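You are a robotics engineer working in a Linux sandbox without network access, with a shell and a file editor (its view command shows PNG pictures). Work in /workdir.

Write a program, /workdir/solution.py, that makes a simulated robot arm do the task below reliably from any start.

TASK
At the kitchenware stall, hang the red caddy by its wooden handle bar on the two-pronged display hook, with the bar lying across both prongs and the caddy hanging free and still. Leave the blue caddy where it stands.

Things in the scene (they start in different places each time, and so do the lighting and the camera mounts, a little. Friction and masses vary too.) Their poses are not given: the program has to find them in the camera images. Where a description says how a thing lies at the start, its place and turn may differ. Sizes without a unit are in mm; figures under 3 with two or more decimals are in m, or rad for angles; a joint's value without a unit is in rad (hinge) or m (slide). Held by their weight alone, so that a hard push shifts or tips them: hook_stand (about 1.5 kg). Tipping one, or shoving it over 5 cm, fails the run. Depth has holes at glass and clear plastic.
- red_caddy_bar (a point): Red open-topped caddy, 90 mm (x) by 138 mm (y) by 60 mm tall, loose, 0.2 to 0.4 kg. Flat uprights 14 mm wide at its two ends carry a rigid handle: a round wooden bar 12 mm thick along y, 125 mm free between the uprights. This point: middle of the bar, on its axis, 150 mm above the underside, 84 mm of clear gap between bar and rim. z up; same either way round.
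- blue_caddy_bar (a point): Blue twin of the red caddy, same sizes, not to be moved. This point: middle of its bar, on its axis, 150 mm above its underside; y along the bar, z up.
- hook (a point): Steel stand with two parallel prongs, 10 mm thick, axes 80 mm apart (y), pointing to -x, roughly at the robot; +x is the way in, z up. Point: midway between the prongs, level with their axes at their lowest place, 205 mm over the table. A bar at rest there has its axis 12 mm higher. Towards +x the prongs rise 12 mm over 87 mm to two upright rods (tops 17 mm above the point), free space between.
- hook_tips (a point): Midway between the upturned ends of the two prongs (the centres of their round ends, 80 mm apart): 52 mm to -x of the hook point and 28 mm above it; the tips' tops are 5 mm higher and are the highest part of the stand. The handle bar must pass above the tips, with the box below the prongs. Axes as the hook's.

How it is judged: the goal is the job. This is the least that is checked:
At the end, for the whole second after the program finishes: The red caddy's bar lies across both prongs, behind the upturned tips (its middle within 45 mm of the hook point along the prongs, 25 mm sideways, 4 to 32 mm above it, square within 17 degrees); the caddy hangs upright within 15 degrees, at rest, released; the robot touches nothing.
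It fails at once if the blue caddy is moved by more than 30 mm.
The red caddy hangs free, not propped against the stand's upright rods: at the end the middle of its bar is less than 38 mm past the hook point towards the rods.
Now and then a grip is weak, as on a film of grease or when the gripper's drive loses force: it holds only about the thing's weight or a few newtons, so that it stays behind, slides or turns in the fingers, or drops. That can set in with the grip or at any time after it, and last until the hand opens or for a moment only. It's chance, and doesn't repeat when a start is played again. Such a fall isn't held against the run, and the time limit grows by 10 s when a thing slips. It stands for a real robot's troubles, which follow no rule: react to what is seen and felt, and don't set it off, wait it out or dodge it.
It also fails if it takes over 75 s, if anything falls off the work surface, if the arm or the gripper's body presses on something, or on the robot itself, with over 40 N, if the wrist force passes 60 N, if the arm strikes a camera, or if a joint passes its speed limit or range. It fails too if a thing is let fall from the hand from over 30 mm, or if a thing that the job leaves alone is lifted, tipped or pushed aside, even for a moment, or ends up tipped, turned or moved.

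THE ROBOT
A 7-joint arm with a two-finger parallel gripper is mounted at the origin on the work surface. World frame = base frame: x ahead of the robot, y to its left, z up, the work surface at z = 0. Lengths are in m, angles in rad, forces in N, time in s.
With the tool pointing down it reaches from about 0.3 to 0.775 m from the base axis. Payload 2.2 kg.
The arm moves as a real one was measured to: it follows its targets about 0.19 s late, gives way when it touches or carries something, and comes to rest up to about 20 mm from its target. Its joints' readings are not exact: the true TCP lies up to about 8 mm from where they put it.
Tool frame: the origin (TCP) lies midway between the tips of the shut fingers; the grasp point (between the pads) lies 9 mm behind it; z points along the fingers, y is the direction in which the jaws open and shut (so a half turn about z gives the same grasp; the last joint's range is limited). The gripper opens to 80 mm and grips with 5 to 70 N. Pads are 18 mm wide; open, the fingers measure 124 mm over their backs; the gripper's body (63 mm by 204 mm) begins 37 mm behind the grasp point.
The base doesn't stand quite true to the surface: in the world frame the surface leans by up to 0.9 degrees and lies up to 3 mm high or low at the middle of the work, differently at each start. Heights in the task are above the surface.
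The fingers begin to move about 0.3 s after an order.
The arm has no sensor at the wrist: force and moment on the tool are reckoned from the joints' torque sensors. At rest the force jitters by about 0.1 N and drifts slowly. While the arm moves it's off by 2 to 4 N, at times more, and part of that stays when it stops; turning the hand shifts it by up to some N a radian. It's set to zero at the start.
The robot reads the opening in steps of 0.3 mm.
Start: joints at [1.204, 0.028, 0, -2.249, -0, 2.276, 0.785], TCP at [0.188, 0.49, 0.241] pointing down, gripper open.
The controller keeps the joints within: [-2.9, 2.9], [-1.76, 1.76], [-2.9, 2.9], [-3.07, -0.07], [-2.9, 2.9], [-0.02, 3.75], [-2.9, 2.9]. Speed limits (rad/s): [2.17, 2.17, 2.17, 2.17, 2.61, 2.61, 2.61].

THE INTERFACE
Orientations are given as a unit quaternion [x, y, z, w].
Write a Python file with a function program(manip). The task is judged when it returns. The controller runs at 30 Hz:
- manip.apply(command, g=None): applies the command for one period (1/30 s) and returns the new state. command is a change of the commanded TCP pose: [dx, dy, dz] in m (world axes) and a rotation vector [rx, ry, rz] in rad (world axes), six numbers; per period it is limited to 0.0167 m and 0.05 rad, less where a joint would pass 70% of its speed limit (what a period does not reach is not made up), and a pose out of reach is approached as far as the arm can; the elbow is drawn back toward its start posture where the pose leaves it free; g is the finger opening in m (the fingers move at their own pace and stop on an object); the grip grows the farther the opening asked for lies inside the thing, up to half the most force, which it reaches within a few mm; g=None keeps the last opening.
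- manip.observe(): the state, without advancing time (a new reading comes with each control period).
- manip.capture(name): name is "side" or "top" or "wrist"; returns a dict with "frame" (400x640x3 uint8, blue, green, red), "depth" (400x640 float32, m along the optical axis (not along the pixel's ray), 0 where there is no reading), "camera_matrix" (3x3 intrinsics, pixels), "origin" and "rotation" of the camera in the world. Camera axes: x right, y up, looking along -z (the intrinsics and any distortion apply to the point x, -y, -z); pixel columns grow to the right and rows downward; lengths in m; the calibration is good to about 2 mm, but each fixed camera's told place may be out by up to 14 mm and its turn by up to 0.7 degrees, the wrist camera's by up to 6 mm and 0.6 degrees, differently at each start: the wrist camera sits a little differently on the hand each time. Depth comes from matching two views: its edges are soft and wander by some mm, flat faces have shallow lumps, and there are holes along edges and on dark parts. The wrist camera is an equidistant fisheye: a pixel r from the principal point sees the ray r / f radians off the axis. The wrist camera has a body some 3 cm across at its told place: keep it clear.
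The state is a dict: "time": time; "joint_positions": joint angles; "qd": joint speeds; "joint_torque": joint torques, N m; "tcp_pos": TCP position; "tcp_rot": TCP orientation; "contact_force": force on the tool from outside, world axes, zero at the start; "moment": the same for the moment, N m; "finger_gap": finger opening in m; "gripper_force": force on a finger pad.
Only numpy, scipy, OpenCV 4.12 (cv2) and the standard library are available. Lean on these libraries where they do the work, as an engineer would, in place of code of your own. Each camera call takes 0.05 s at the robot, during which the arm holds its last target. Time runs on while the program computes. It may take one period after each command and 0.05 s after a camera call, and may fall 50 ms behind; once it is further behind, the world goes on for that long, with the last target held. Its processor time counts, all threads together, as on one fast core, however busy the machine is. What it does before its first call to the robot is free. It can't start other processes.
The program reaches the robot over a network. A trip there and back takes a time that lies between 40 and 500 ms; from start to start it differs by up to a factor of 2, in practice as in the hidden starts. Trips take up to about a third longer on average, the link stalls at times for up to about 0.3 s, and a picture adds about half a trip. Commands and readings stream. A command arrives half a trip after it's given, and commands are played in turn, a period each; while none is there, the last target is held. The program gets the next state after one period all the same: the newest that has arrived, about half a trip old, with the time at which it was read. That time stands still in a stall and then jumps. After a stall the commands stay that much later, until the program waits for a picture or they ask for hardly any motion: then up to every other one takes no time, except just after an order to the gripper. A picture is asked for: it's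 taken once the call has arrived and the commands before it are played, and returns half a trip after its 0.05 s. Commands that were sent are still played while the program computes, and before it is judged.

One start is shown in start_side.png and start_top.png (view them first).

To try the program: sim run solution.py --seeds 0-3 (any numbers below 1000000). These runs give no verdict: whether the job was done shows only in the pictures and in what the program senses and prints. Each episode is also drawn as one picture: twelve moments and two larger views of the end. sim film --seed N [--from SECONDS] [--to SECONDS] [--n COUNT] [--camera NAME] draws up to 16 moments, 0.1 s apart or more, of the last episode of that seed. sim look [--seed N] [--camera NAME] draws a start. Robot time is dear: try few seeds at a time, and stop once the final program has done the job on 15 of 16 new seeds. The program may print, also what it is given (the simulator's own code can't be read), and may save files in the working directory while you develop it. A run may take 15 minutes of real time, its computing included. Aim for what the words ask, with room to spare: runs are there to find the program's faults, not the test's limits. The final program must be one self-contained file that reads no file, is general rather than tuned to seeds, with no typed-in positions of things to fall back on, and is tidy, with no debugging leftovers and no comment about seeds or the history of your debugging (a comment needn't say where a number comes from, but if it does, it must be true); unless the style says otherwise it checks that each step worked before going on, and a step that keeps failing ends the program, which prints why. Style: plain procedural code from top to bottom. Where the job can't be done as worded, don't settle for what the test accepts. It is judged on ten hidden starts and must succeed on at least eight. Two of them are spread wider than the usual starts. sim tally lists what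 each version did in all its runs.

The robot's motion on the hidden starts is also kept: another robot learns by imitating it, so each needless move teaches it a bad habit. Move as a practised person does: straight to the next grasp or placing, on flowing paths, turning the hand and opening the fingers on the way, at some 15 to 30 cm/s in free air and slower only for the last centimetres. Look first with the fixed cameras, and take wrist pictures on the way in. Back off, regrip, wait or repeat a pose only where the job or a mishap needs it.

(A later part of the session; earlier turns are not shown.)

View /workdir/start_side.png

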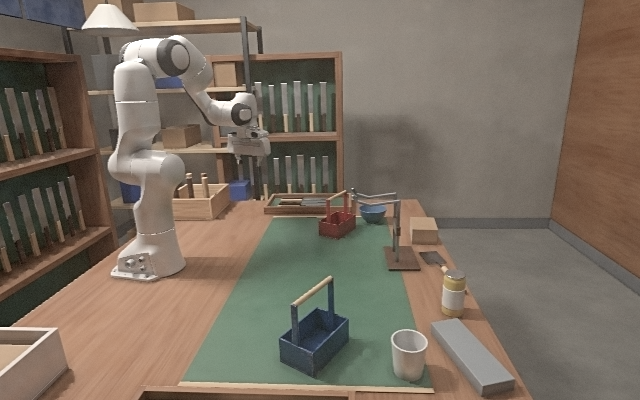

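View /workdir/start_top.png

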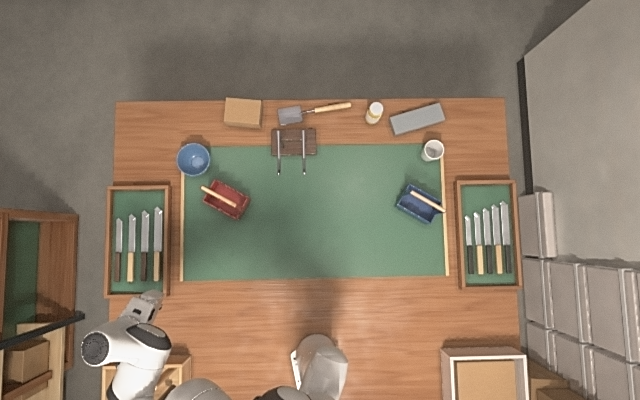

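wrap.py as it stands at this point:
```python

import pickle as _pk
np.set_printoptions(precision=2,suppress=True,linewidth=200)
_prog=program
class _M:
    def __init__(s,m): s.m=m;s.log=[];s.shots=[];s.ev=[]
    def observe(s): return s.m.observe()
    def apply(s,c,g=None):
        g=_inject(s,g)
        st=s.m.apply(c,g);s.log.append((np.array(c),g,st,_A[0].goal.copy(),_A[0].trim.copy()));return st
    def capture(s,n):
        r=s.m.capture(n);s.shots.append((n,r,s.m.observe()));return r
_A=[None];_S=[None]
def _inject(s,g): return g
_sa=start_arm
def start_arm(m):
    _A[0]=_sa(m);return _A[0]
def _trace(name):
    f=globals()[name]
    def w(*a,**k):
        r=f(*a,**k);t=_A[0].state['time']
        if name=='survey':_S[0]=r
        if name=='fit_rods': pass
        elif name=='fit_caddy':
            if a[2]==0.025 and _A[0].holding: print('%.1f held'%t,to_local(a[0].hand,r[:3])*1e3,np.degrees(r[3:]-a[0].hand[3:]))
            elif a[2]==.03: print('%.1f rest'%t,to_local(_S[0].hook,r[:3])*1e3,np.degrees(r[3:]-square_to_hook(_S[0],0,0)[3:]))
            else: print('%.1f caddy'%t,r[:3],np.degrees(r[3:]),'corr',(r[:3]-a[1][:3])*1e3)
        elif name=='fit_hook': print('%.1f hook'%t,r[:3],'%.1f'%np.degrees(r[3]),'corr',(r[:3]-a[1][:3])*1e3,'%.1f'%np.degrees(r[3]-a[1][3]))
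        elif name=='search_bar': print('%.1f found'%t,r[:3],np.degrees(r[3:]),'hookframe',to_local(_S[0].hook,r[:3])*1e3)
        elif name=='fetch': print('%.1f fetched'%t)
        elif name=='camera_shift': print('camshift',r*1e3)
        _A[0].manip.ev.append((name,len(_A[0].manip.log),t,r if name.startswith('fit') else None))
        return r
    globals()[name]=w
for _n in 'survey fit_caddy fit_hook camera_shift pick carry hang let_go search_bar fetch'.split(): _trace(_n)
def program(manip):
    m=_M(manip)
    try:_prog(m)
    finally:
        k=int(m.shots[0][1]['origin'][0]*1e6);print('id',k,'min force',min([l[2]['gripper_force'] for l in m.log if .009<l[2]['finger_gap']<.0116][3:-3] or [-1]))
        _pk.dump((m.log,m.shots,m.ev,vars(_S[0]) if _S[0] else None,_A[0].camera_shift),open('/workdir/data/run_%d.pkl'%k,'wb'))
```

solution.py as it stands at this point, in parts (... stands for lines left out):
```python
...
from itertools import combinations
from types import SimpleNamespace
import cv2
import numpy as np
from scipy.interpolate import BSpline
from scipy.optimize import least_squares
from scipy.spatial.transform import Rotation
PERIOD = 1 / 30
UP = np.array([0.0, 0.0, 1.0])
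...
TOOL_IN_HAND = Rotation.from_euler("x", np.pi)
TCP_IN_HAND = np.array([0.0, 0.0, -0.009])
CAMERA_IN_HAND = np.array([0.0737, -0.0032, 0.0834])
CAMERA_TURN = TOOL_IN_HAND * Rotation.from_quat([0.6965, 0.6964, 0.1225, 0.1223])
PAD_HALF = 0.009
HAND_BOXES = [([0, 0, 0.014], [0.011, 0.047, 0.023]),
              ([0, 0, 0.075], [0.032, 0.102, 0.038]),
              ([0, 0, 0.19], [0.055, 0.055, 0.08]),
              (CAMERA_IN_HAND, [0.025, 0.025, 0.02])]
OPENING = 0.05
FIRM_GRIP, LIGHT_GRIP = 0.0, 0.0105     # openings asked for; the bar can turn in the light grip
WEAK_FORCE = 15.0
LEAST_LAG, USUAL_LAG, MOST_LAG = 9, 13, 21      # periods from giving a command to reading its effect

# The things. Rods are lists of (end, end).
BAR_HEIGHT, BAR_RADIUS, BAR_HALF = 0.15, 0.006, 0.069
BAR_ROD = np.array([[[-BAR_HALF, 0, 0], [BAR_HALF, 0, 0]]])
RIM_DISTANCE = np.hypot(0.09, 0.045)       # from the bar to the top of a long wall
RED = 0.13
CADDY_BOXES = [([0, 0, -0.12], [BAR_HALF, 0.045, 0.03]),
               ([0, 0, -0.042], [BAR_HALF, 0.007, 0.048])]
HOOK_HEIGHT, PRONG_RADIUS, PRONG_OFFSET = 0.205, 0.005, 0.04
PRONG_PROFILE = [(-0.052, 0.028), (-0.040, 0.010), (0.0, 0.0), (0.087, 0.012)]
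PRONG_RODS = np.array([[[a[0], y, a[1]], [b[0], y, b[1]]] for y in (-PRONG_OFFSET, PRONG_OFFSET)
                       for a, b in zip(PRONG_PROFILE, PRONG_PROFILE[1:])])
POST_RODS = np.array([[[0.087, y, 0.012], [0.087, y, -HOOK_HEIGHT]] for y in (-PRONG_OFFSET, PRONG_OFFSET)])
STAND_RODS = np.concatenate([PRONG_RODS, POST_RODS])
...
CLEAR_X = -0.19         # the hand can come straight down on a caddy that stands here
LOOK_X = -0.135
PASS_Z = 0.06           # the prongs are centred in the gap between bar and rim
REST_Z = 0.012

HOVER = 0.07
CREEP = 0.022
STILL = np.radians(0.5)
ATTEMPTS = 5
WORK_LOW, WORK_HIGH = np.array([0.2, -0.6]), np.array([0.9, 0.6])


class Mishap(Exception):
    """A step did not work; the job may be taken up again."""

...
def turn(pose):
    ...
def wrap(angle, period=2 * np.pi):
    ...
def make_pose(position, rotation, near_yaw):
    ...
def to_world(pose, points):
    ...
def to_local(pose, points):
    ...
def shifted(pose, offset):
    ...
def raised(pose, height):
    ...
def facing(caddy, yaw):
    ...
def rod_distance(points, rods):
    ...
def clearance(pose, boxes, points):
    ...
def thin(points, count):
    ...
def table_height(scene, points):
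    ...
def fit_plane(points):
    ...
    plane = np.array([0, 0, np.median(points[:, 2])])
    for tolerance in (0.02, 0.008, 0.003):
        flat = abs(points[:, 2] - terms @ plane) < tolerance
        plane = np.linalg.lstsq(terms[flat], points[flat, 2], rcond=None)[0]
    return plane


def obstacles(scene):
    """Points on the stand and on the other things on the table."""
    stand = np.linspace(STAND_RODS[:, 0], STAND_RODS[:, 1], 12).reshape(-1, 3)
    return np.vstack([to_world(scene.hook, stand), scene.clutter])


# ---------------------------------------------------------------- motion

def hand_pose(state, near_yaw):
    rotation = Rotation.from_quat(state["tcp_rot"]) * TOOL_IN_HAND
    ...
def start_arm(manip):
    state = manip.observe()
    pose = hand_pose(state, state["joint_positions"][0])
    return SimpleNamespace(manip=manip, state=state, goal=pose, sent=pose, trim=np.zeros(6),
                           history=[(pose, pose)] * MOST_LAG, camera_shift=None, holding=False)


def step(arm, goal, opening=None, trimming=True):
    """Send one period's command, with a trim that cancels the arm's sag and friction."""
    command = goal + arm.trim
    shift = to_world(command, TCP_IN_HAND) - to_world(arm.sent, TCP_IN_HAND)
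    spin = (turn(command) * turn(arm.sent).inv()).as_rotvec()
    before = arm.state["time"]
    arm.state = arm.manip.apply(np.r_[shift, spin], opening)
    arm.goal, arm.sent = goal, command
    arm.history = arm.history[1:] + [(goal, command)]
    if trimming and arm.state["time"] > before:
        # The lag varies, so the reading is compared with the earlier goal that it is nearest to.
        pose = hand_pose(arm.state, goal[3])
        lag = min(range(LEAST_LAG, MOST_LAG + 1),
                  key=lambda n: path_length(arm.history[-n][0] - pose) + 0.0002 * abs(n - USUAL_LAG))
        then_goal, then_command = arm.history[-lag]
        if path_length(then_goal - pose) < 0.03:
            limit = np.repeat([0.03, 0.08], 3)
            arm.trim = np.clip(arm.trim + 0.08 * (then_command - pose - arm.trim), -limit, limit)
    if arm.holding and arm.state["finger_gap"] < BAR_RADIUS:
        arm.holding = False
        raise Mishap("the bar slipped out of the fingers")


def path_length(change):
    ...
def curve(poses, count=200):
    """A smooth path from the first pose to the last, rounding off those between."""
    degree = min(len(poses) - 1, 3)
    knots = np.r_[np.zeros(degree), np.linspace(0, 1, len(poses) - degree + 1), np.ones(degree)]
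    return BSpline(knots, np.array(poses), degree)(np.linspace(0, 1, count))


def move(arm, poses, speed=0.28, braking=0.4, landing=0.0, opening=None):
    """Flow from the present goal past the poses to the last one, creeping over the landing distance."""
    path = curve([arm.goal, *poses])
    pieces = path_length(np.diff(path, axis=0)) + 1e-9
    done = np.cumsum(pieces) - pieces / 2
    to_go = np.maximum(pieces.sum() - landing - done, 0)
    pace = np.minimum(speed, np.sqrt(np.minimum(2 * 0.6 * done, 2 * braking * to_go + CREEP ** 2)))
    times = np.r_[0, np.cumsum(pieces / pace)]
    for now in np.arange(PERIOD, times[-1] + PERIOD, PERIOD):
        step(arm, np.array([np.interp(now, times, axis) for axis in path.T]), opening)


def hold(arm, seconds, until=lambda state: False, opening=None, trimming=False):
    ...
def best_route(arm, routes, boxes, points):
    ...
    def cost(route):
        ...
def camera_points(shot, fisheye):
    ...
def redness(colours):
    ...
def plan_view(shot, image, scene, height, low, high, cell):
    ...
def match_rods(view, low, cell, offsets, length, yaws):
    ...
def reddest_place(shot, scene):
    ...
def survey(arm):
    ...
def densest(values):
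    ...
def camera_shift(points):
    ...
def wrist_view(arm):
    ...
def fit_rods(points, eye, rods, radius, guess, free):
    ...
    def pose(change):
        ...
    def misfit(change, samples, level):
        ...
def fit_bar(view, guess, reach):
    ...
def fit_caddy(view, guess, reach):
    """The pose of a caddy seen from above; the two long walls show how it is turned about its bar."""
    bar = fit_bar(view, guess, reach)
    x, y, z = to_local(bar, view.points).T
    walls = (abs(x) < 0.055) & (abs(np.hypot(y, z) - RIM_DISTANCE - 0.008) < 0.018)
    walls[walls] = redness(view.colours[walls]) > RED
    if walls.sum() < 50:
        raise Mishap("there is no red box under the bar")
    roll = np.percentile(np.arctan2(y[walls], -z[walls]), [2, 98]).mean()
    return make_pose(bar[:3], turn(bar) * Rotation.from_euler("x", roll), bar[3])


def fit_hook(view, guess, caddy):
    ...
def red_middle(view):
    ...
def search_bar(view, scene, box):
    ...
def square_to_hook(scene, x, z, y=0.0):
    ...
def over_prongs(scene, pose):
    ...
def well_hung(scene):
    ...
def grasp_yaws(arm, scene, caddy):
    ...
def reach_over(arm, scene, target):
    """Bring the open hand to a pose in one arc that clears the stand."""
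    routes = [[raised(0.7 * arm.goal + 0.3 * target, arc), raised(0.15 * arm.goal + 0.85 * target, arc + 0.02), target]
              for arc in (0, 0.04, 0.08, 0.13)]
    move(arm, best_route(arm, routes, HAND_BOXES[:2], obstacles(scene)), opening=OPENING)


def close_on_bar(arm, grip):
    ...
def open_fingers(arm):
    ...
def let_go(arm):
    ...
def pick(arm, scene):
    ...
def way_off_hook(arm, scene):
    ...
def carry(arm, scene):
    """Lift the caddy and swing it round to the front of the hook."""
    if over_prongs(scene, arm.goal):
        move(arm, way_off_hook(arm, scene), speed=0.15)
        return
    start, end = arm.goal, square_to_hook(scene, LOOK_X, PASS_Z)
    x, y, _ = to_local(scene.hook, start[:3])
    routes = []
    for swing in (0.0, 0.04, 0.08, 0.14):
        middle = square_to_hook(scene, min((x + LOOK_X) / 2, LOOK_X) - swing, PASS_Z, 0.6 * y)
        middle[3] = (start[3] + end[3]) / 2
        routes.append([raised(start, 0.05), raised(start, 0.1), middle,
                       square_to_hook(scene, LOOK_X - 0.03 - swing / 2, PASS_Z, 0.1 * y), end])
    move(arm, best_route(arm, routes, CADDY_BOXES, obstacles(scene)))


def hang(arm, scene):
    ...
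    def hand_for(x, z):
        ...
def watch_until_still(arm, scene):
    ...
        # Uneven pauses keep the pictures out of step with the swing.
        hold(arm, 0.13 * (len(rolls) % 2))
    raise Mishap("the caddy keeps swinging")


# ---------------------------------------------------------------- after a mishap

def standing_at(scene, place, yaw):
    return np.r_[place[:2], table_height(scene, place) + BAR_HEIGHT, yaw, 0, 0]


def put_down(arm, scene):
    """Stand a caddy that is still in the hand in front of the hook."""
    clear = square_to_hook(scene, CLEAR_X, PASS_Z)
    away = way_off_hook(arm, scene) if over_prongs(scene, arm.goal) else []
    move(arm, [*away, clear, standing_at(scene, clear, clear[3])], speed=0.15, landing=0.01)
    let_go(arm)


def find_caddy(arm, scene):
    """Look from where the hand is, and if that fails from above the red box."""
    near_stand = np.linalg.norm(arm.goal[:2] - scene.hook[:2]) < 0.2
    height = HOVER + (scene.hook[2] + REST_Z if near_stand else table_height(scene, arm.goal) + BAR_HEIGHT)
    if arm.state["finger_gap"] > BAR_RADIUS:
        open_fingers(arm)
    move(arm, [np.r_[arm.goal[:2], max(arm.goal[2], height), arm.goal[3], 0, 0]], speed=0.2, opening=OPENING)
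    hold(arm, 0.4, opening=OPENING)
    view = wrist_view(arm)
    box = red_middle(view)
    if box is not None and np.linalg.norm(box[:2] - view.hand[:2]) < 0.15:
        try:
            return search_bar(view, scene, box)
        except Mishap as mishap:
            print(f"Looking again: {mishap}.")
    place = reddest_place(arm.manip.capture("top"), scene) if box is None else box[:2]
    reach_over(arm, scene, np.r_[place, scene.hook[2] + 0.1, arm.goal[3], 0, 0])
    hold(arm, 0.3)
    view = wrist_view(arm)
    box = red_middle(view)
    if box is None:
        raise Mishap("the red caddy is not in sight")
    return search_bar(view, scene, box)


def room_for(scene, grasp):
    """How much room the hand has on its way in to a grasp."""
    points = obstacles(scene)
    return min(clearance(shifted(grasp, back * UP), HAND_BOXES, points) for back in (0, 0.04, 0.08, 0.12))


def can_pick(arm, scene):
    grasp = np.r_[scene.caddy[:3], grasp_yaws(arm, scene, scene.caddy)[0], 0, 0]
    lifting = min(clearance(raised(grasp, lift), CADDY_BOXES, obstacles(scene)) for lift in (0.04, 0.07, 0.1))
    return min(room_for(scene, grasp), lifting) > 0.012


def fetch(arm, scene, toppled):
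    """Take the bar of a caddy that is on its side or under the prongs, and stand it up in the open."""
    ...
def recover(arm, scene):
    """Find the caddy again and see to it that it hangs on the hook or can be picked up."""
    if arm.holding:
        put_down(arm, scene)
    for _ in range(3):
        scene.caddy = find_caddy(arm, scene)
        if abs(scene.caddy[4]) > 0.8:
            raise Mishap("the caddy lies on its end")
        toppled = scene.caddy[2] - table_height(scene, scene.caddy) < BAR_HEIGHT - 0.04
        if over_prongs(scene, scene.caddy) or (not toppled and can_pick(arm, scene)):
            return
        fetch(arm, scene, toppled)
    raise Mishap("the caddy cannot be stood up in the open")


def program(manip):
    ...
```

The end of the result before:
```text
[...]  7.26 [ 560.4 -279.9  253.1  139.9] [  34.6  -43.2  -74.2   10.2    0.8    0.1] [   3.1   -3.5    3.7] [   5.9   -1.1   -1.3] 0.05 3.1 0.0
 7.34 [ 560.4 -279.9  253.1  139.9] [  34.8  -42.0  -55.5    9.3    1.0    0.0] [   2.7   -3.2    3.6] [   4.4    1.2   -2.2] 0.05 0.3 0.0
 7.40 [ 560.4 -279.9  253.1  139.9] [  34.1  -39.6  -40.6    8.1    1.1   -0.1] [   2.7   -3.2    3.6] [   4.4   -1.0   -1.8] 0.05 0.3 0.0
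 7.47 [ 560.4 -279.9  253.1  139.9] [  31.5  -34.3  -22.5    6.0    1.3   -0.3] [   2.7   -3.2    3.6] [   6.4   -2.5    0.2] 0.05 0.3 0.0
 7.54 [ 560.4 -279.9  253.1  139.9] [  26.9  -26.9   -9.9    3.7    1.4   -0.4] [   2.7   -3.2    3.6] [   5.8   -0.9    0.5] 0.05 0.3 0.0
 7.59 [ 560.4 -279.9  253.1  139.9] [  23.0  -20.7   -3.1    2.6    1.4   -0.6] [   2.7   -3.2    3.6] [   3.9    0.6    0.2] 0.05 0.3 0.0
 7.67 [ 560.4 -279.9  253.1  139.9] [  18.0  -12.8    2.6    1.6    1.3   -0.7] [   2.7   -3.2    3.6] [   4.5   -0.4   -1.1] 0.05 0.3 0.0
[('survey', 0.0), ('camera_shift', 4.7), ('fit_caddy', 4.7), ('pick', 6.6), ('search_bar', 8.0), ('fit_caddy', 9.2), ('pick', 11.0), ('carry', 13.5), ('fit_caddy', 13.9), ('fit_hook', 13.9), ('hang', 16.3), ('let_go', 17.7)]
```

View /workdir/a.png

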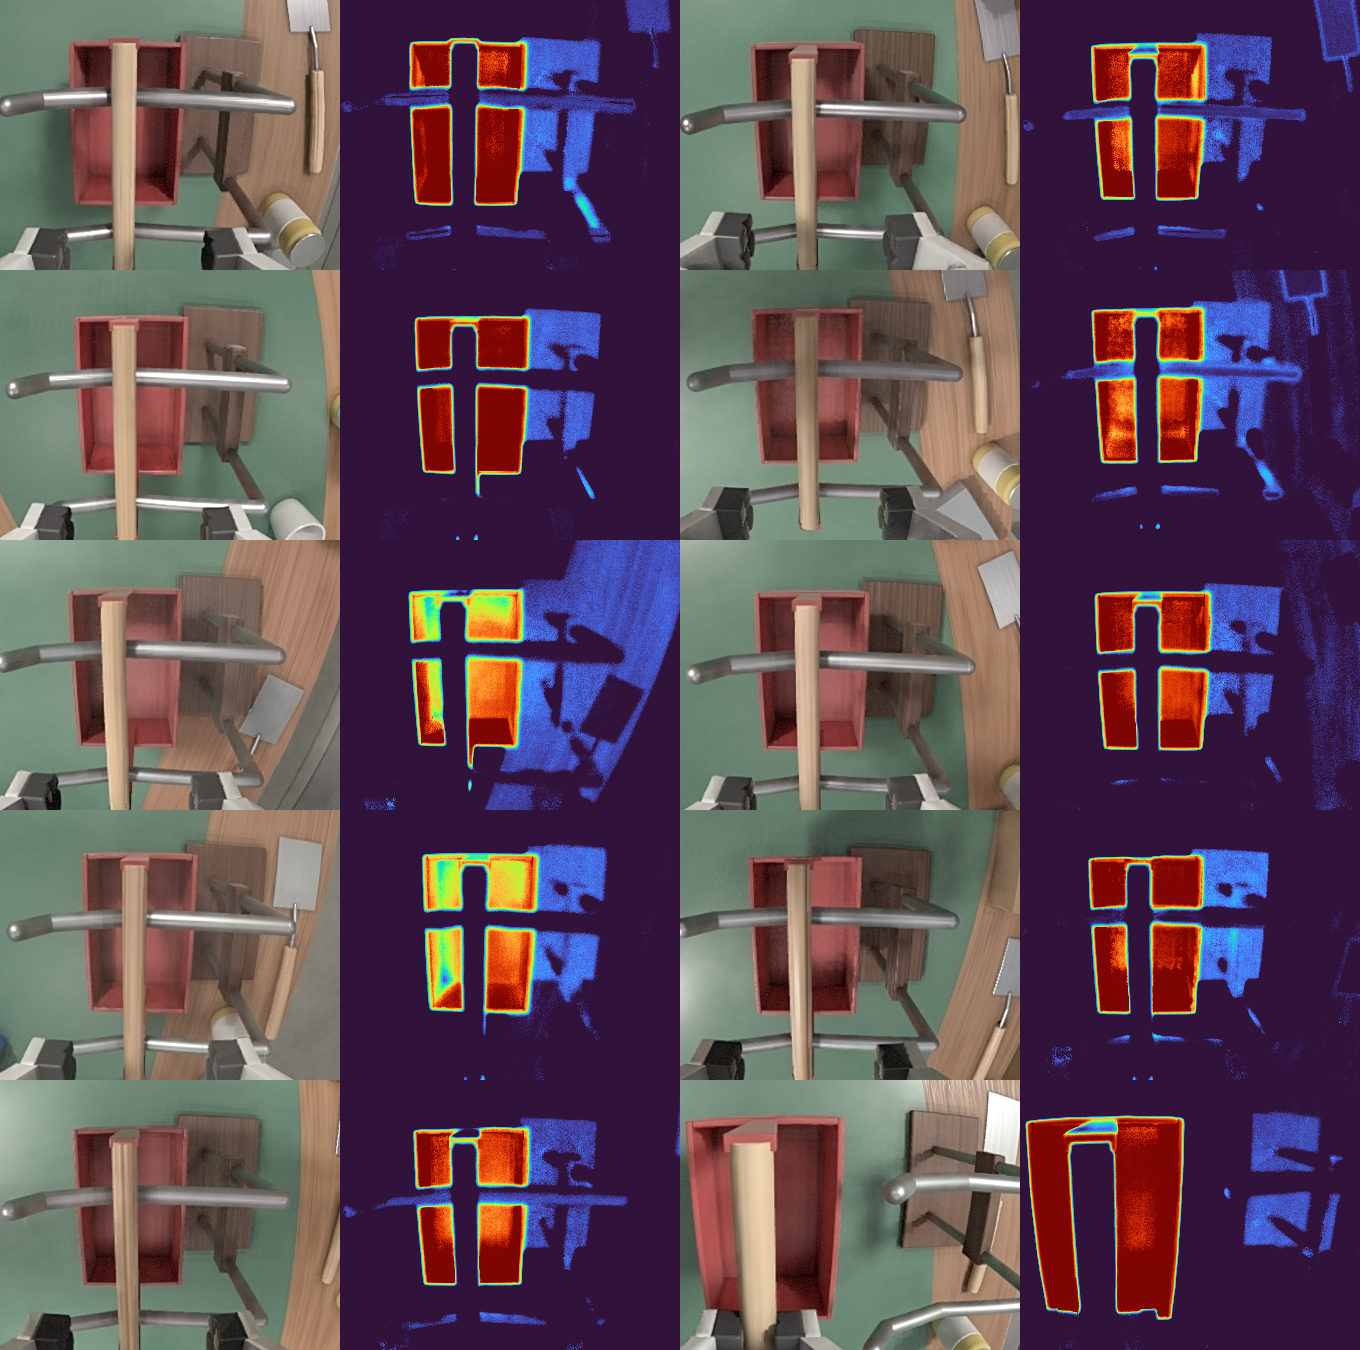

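```bash
cd /workdir; cat > ed.py <<'E'
s=open('solution.py').read()
def rep(a,b):
    global s
    assert s.count(a)==1,a
    s=s.replace(a,b)
rep('''    roll = np.percentile(np.arctan2(y[walls], -z[walls]), [2, 98]).mean()
''','''    # The steel stand mirrors the red, so only the fullest sector as wide as the box counts.
    angles = np.sort(np.arctan2(y[walls], -z[walls]))
    ends = np.searchsorted(angles, angles + BOX_ANGLE)
    first = np.argmax(ends - np.arange(len(angles)))
    roll = np.percentile(angles[first:ends[first]], [2, 98]).mean()
''')
rep("RED = 0.13\n","BOX_ANGLE = np.radians(56)                 # what the box spans, seen from the bar\nRED = 0.13\n")
rep("camera_shift=None, holding=False)","camera_shift=None,\n                           holding=False, weak_periods=0)")
rep('''    if arm.holding and arm.state["finger_gap"] < BAR_RADIUS:''','''    arm.weak_periods = arm.weak_periods + 1 if arm.state["gripper_force"] < WEAK_FORCE else 0
    if arm.holding and arm.state["finger_gap"] < BAR_RADIUS:''')
rep("landing=0.0, opening=None):","landing=0.0, opening=None, firmly=False):")
rep('''path.T]), opening)
''','''path.T]), opening)
        if firmly and arm.weak_periods > 3:
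            raise Mishap("the grip has gone weak")
''')
rep("CADDY_BOXES, obstacles(scene)))\n\n\ndef hang","CADDY_BOXES, obstacles(scene)), firmly=True)\n\n\ndef hang")
rep('''    routes = [[raised(0.7 * arm.goal + 0.3 * target, arc), raised(0.15 * arm.goal + 0.85 * target, arc + 0.02), target]
              for arc in (0, 0.04, 0.08, 0.13)]
''','''    swoop = 0.04 * path_length(target - arm.goal)
    routes = [[raised(0.7 * arm.goal + 0.3 * target, arc), raised(0.15 * arm.goal + 0.85 * target, arc + swoop), target]
              for arc in (0, 0.04, 0.08, 0.13)]
''')
a=s.index('def put_down');b=s.index('def find_caddy')
s=s[:a]+'''def put_down(arm, scene):
    """Stand a caddy that is still in the hand at the nearest place that has room."""
    clear = square_to_hook(scene, CLEAR_X, PASS_Z)
    if over_prongs(scene, arm.goal):
        move(arm, [*way_off_hook(arm, scene), clear], speed=0.15)
    places = [standing_at(scene, pose) for pose in (arm.goal, facing(scene.caddy, arm.goal[3]))]
    places = [place for place in places if can_pick(scene, place)] + [standing_at(scene, clear)]
    scene.caddy = min(places, key=lambda place: path_length(place - arm.goal))
    above = raised(scene.caddy, arm.goal[2] - scene.caddy[2])
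    move(arm, [above, scene.caddy], speed=0.18, braking=0.25, landing=0.005)
    let_go(arm)


'''+s[b:]
rep('''def standing_at(scene, place, yaw):
    return np.r_[place[:2], table_height(scene, place) + BAR_HEIGHT, yaw, 0, 0]
''','''def standing_at(scene, pose):
    return np.r_[pose[:2], table_height(scene, pose) + BAR_HEIGHT, pose[3], 0, 0]
''')
a=s.index('def room_for');b=s.index('def fetch')
blk=s[a:b];s=s[:a]+s[b:]
blk=blk.replace("def can_pick(arm, scene):\n    grasp = np.r_[scene.caddy[:3], grasp_yaws(arm, scene, scene.caddy)[0], 0, 0]\n",'def can_pick(scene, grasp):\n    """Whether there is room to come straight down on a standing caddy and to lift it."""\n').replace("(0.04, 0.07, 0.1)","(0, 0.04, 0.07, 0.1)")
rep("def put_down",blk+"def put_down")
rep("        put_down(arm, scene)\n","        put_down(arm, scene)\n        return\n")
rep("        if over_prongs(scene, scene.caddy) or (not toppled and can_pick(arm, scene)):","        grasp = np.r_[scene.caddy[:3], grasp_yaws(arm, scene, scene.caddy)[0], 0, 0]\n        if over_prongs(scene, scene.caddy) or (not toppled and can_pick(scene, grasp)):")
rep('''    return min(room_for(scene, grasp), lifting) > 0.012''','''    return min(room_for(scene, grasp), lifting) > 0.012''')
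rep("ATTEMPTS = 5","ATTEMPTS = 6")
# only the stand makes a standing caddy awkward to reach
rep('''def obstacles(scene):
    """Points on the stand and on the other things on the table."""
    stand = np.linspace(STAND_RODS[:, 0], STAND_RODS[:, 1], 12).reshape(-1, 3)
    return np.vstack([to_world(scene.hook, stand), scene.clutter])
''','''def stand_points(scene):
    return to_world(scene.hook, np.linspace(STAND_RODS[:, 0], STAND_RODS[:, 1], 12).reshape(-1, 3))


def obstacles(scene):
    return np.vstack([stand_points(scene), scene.clutter])
''')
rep("CADDY_BOXES, obstacles(scene)) for lift in (0, 0.04","CADDY_BOXES, stand_points(scene)) for lift in (0.04")
rep('''    places = [standing_at(scene, pose) for pose in (arm.goal, facing(scene.caddy, arm.goal[3]))]
    places = [place for place in places if can_pick(scene, place)] + [standing_at(scene, clear)]
''','''    here, earlier = standing_at(scene, arm.goal), standing_at(scene, facing(scene.caddy, arm.goal[3]))
    places = [standing_at(scene, clear)]
    if can_pick(scene, here) and clearance(here, CADDY_BOXES, obstacles(scene)) > 0.02:
        places.append(here)
    if can_pick(scene, earlier):
        places.append(earlier)
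''')
open('solution.py','w').write(s)
w=open('wrap.py').read()
w=w.replace("m.log,m.shots,","m.log,m.shots[:9],")
open('wrap.py','w').write(w)
E
python3 ed.py
cat > inj.py <<'E'

_T={'n':0}
def _inject(s,g):
    a,sc=_A[0],_S[0]
    mode=MODES[int(s.shots[0][1]['origin'][0]*1e6)]
    if _T['n']==0 and a.holding and isinstance(mode,tuple):
        x,y,z=to_local(sc.hook,a.goal[:3])
        if (mode[0]=='y' and abs(y)<mode[1]) or (mode[0]=='x' and abs(y)<.03 and x>mode[1] and z>0):
            _T['n']=1;print('inject',mode,a.state['time'])
    if 0<_T['n']<9:
        _T['n']+=1
        return .02 if _T['n']<8 else 0.
    if mode=='weak' and a.holding and _T['n']==0 and abs(to_local(sc.hook,a.goal[:3])[1])<.25:
        _T['n']=99;print('inject weak',a.state['time']);return .0108
    return g
_carry=carry
def carry(arm,scene):
    mode=MODES[int(arm.manip.shots[0][1]['origin'][0]*1e6)]
    if isinstance(mode,float) and _T['n']==0:
        _T['n']=99
        p=square_to_hook(scene,-.17,0,np.sign(arm.goal[1])*.2);p[2]=.17;p[5]=mode
        move(arm,[raised(arm.goal,.1),p]);open_fingers(arm);move(arm,[shifted(arm.goal,.07*UP)]);raise Mishap('toppled by test')
    return _carry(arm,scene)
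E
(cat solution.py wrap.py inj.py; echo "MODES={453288:('y',.25),442718:('x',-.137),440290:('x',-.125),435311:('x',-.07),440018:1.0,478046:'weak'}") > dev.py; sim run dev.py --seeds 0,1,2,3,5,6
```

```text
seed 0: stopped at 30.79 s: the arm or the gripper's body pressed on something with over 40 N (gripper body/arm wrist3 on red_caddy_c3) (30.79 s, 0.47 s of it while the program computed)
  peaks (forces smoothed over 0.04 s; joint_speed as a share of its limit): {'wrist_N': 41.54, 'joint_speed': 0.36}
  printed:
    camshift [ 3.46  3.78 -1.8 ]
    4.4 caddy [ 0.46 -0.32  0.15] [45.63  0.83 -0.23] corr [ -6.4  -11.13   3.09]
    inject ('y', 0.25) 7.4333
    Mishap at 8.1 s: the grip has gone weak.
    Mishap at 8.4 s: the bar slipped out of the fingers.
    9.7 found [0.25 0.01 0.05] [  55.92    0.55 -111.  ] hookframe [-319.85 -134.3  -162.35]
    17.3 fetched
    18.9 found [0.25 0.01 0.05] [  56.45    0.61 -109.83] hookframe [-322.73 -128.35 -161.75]
    26.2 fetched
    27.8 found [0.25 0.02 0.05] [  56.88    0.44 -110.5 ] hookframe [-323.41 -126.12 -161.63]
    id 453288 min force 0.0
seed 1: ran (37.29 s, 0.8 s of it while the program computed)
  peaks (forces smoothed over 0.04 s; joint_speed as a share of its limit): {'wrist_N': 5.53, 'joint_speed': 0.54}
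  printed:
    camshift [ 2.45 -2.89 -1.35]
    4.9 caddy [ 0.59 -0.41  0.16] [ 5.19  1.33 -1.61] corr [  6.38 -29.66   9.26]
    inject ('x', -0.137) 9.8083
    10.3 held [-1.49  0.12  1.16] [-0.08  1.1  -1.8 ]
    10.3 hook [0.7  0.09 0.21] 16.5 corr [ 3.11  6.74 -5.5 ] 0.5
    Mishap at 11.3 s: the bar slipped out of the fingers.
    12.6 found [0.79 0.08 0.13] [106.03   1.74  76.33] hookframe [ 85.03 -25.5  -74.57]
    Mishap at 19.0 s: the fingers did not close on the bar.
    21.3 found [0.71 0.07 0.22] [10.06  4.31 -5.42] hookframe [ 10.39 -22.74   9.04]
    23.7 caddy [0.7  0.07 0.22] [11.06  4.48 -4.  ] corr [-9.85 -2.16  3.26]
    Mishap at 25.8 s: the fingers did not close on the bar.
    27.4 found [0.69 0.07 0.22] [10.83  7.25  4.57] hookframe [-10.39 -20.45  13.68]
    28.2 caddy [0.69 0.07 0.22] [10.57  8.5  -6.7 ] corr [-0.24  0.61  0.36]
    Mishap at 30.3 s: the fingers did not close on the bar.
    31.8 found [0.66 0.14 0.22] [ 10.49  11.84 -26.59] hookframe [-15.98  63.88  16.37]
    Mishap at 31.8 s: the hand cannot get at the caddy's bar.
    32.8 found [0.68 0.06 0.22] [10.44 13.2   6.64] hookframe [-19.66 -18.49  15.32]
    33.6 caddy [0.68 0.07 0.22] [ 9.45 13.2  -7.95] corr [0.25 1.14 0.04]
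    Mishap at 35.8 s: the fingers did not close on the bar.
    Giving up after 6 attempts: the fingers did not close on the bar.
    id 442718 min force 0.0
seed 2: stopped at 85.00 s: out of time (85.0 s, 0.92 s of it while the program computed)
  peaks (forces smoothed over 0.04 s; joint_speed as a share of its limit): {'wrist_N': 36.85, 'joint_speed': 0.47}
  printed:
    camshift [4.65 1.71 0.67]
    4.7 caddy [ 0.52 -0.41  0.15] [73.25  0.8  -0.32] corr [-11.03 -13.89  -9.73]
    9.4 held [ 3.2  -0.03 -0.27] [-0.11 -0.29 -0.84]
    9.4 hook [ 0.52 -0.13  0.21] -13.3 corr [-2.11  6.19 -0.13] 2.7
    inject ('x', -0.125) 9.6167
    Mishap at 10.7 s: the bar slipped out of the fingers.
    14.0 found [ 0.26 -0.03  0.04] [  52.66    0.   -110.38] hookframe [-283.24   43.6  -159.17]
    21.7 fetched
    23.3 found [ 0.26 -0.02  0.05] [  52.64   -0.04 -111.02] hookframe [-283.99   49.48 -157.03]
    30.5 fetched
    32.2 found [ 0.26 -0.02  0.05] [  52.48    0.11 -110.61] hookframe [-283.69   49.13 -156.8 ]
    39.5 fetched
    Mishap at 39.5 s: the caddy cannot be stood up in the open.
    41.1 found [ 0.26 -0.02  0.05] [  52.74   -0.08 -110.33] hookframe [-283.45   49.16 -156.68]
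    48.4 fetched
    50.0 found [ 0.26 -0.02  0.05] [  52.45    0.06 -111.66] hookframe [-283.49   48.99 -156.74]
    57.1 fetched
    58.8 found [ 0.26 -0.02  0.05] [  52.58    0.29 -110.69] hookframe [-283.16   48.98 -156.66]
    66.0 fetched
    Mishap at 66.0 s: the caddy cannot be stood up in the open.
    67.7 found [ 0.26 -0.02  0.05] [  52.44    0.22 -111.1 ] hookframe [-283.18   49.25 -156.75]
    74.8 fetched
    76.4 found [ 0.26 -0.02  0.05] [  52.38    0.28 -110.86] hookframe [-283.11   49.86 -156.64]
    83.6 fetched
    id 440290 min force 0.0
seed 3: ran (20.22 s, 0.62 s of it while the program computed)
  peaks (forces smoothed over 0.04 s; joint_speed as a share of its limit): {'wrist_N': 5.43, 'joint_speed': 0.45}
  printed:
    camshift [ 0.07  1.61 -2.05]
    4.8 caddy [ 0.6  -0.39  0.15] [143.77   1.19   1.14] corr [-1.82 -1.42 -1.42]
    9.2 held [5.64 0.33 3.75] [-0.89  1.79  0.96]
    9.2 hook [ 0.64 -0.09  0.21] 3.6 corr [1.56 3.12 0.49] -0.4
    inject ('x', -0.07) 9.875
    Mishap at 10.8 s: the bar slipped out of the fingers.
    12.2 found [ 0.64 -0.09  0.22] [93.84  1.7   6.98] hookframe [ 0.69  3.75 10.95]
    12.8 rest [ 0.97  3.86 10.93] [0.4  0.2  3.02]
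    12.8 hook [ 0.64 -0.09  0.21] 4.1 corr [ 0.86 -4.86  0.22] 0.4
    13.4 rest [-0.24  8.56 11.02] [ 0.09 -0.1  -4.6 ]
    13.6 rest [ 0.59  8.63 11.14] [ 0.03 -0.04  4.42]
    14.1 rest [-0.37  8.69 11.09] [-0.14 -0.05 -3.38]
    14.4 rest [ 0.47  8.6  11.2 ] [-0.4   0.01  3.88]
    14.8 rest [-0.07  8.88 11.03] [-0.06 -0.03 -2.08]
    15.4 rest [-0.32  8.59 11.07] [-0.3  -0.15 -3.72]
    15.9 rest [ 0.19  8.49 11.22] [-0.35  0.13  1.8 ]
    16.1 rest [-0.34  8.91 11.06] [-0.02 -0.11 -3.07]
    16.6 rest [ 0.25  8.45 11.03] [ 0.02 -0.13  0.95]
    16.9 rest [-0.28  8.47 11.25] [-0.32  0.13 -2.38]
    17.4 rest [ 0.23  8.44 11.07] [ 0.02 -0.01 -0.39]
    17.6 rest [ 0.21  8.39 11.02] [-0.06 -0.24 -0.65]
    18.1 rest [-0.06  8.43 11.05] [ 0.02 -0.06 -0.97]
    18.3 rest [ 0.05  8.31 11.14] [-0.22  0.01 -0.72]
    18.8 rest [ 0.05  8.34 11.06] [-0.23 -0.01 -1.12]
    The red caddy hangs still on the hook.
    id 435311 min force 34.91624588146806
seed 5: ran (24.46 s, 0.62 s of it while the program computed)
  peaks (forces smoothed over 0.04 s; joint_speed as a share of its limit): {'wrist_N': 4.63, 'joint_speed': 0.62}
  printed:
    camshift [-2.97  2.39  3.48]
    3.0 caddy [0.51 0.35 0.16] [-10.95  -1.55   0.37] corr [-1.21 -0.83  5.13]
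    Mishap at 8.6 s: toppled by test.
    12.9 found [0.33 0.31 0.16] [82.81 -0.53  1.77] hookframe [-279.35  236.5   -52.15]
    14.1 caddy [0.33 0.31 0.16] [83.25 -0.79 -1.17] corr [-2.1   1.6  -0.19]
    18.1 held [ 1.39  0.12 -3.42] [-0.41 -0.61 -1.28]
    18.1 hook [0.58 0.04 0.21] -6.6 corr [ 4.63 -1.48  2.74] 1.4
    22.2 rest [ 2.56 -2.15  8.25] [ 0.29  0.44 -0.45]
    22.2 hook [0.58 0.03 0.21] -6.6 corr [-2.11 -3.9  -3.4 ] -0.0
    22.7 rest [ 4.66  2.17 11.68] [ 0.08  0.12 -0.19]
    23.0 rest [ 4.47  1.74 11.62] [ 0.31  0.15 -0.31]
    The red caddy hangs still on the hook.
    id 440018 min force 4.773256704211235
seed 6: ran (30.52 s, 0.51 s of it while the program computed)
  peaks (forces smoothed over 0.04 s; joint_speed as a share of its limit): {'wrist_N': 10.97, 'joint_speed': 0.37}
  printed:
    camshift [ 0.19  3.41 -4.21]
    2.7 caddy [0.51 0.37 0.16] [29.14 -0.35 -0.64] corr [11.05  2.05  8.16]
    inject weak 5.5333
    7.2 held [-0.81  0.57 -0.48] [ 0.72 -0.18 -0.94]
    7.2 hook [0.56 0.   0.21] -3.7 corr [-2.67 -0.06 -1.48] 0.3
    Mishap at 10.6 s: the bar did not come down on the prongs.
    15.6 caddy [0.37 0.01 0.16] [86.3   1.05  0.08] corr [ 1.62 -3.8  -3.49]
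    Mishap at 18.1 s: the bar slipped out of the fingers.
    19.4 found [0.37 0.01 0.16] [85.61  1.19 -4.25] hookframe [-186.9    -6.    -54.34]
    20.6 caddy [0.37 0.01 0.16] [86.08  1.1  -0.05] corr [-0.22  3.19 -0.05]
    23.9 held [ 4.5   0.41 -4.15] [ 0.32  0.91 -0.04]
    23.9 hook [0.55 0.   0.21] -3.8 corr [-1.49  0.91 -0.27] -0.1
    28.2 rest [ 3.68 -4.39  9.43] [ 0.14  0.16 -0.17]
    28.2 hook [ 0.55 -0.    0.21] -3.6 corr [ 0.3  -5.36 -1.74] 0.3
    28.7 rest [ 3.12  0.25 11.4 ] [-0.44 -0.07 -0.27]
    29.1 rest [ 3.24  0.22 11.5 ] [-0.21 -0.22 -0.24]
    The red caddy hangs still on the hook.
    id 478046 min force 0.0
seed 0 drawn, picture: /workdir/pics/film_27_0.png
seed 1 drawn, picture: /workdir/pics/film_27_1.png
seed 2 drawn, picture: /workdir/pics/film_27_2.png
seed 3 drawn, picture: /workdir/pics/film_27_3.png
seed 5 drawn, picture: /workdir/pics/film_27_5.png
seed 6 drawn, picture: /workdir/pics/film_27_6.png
6 run
```

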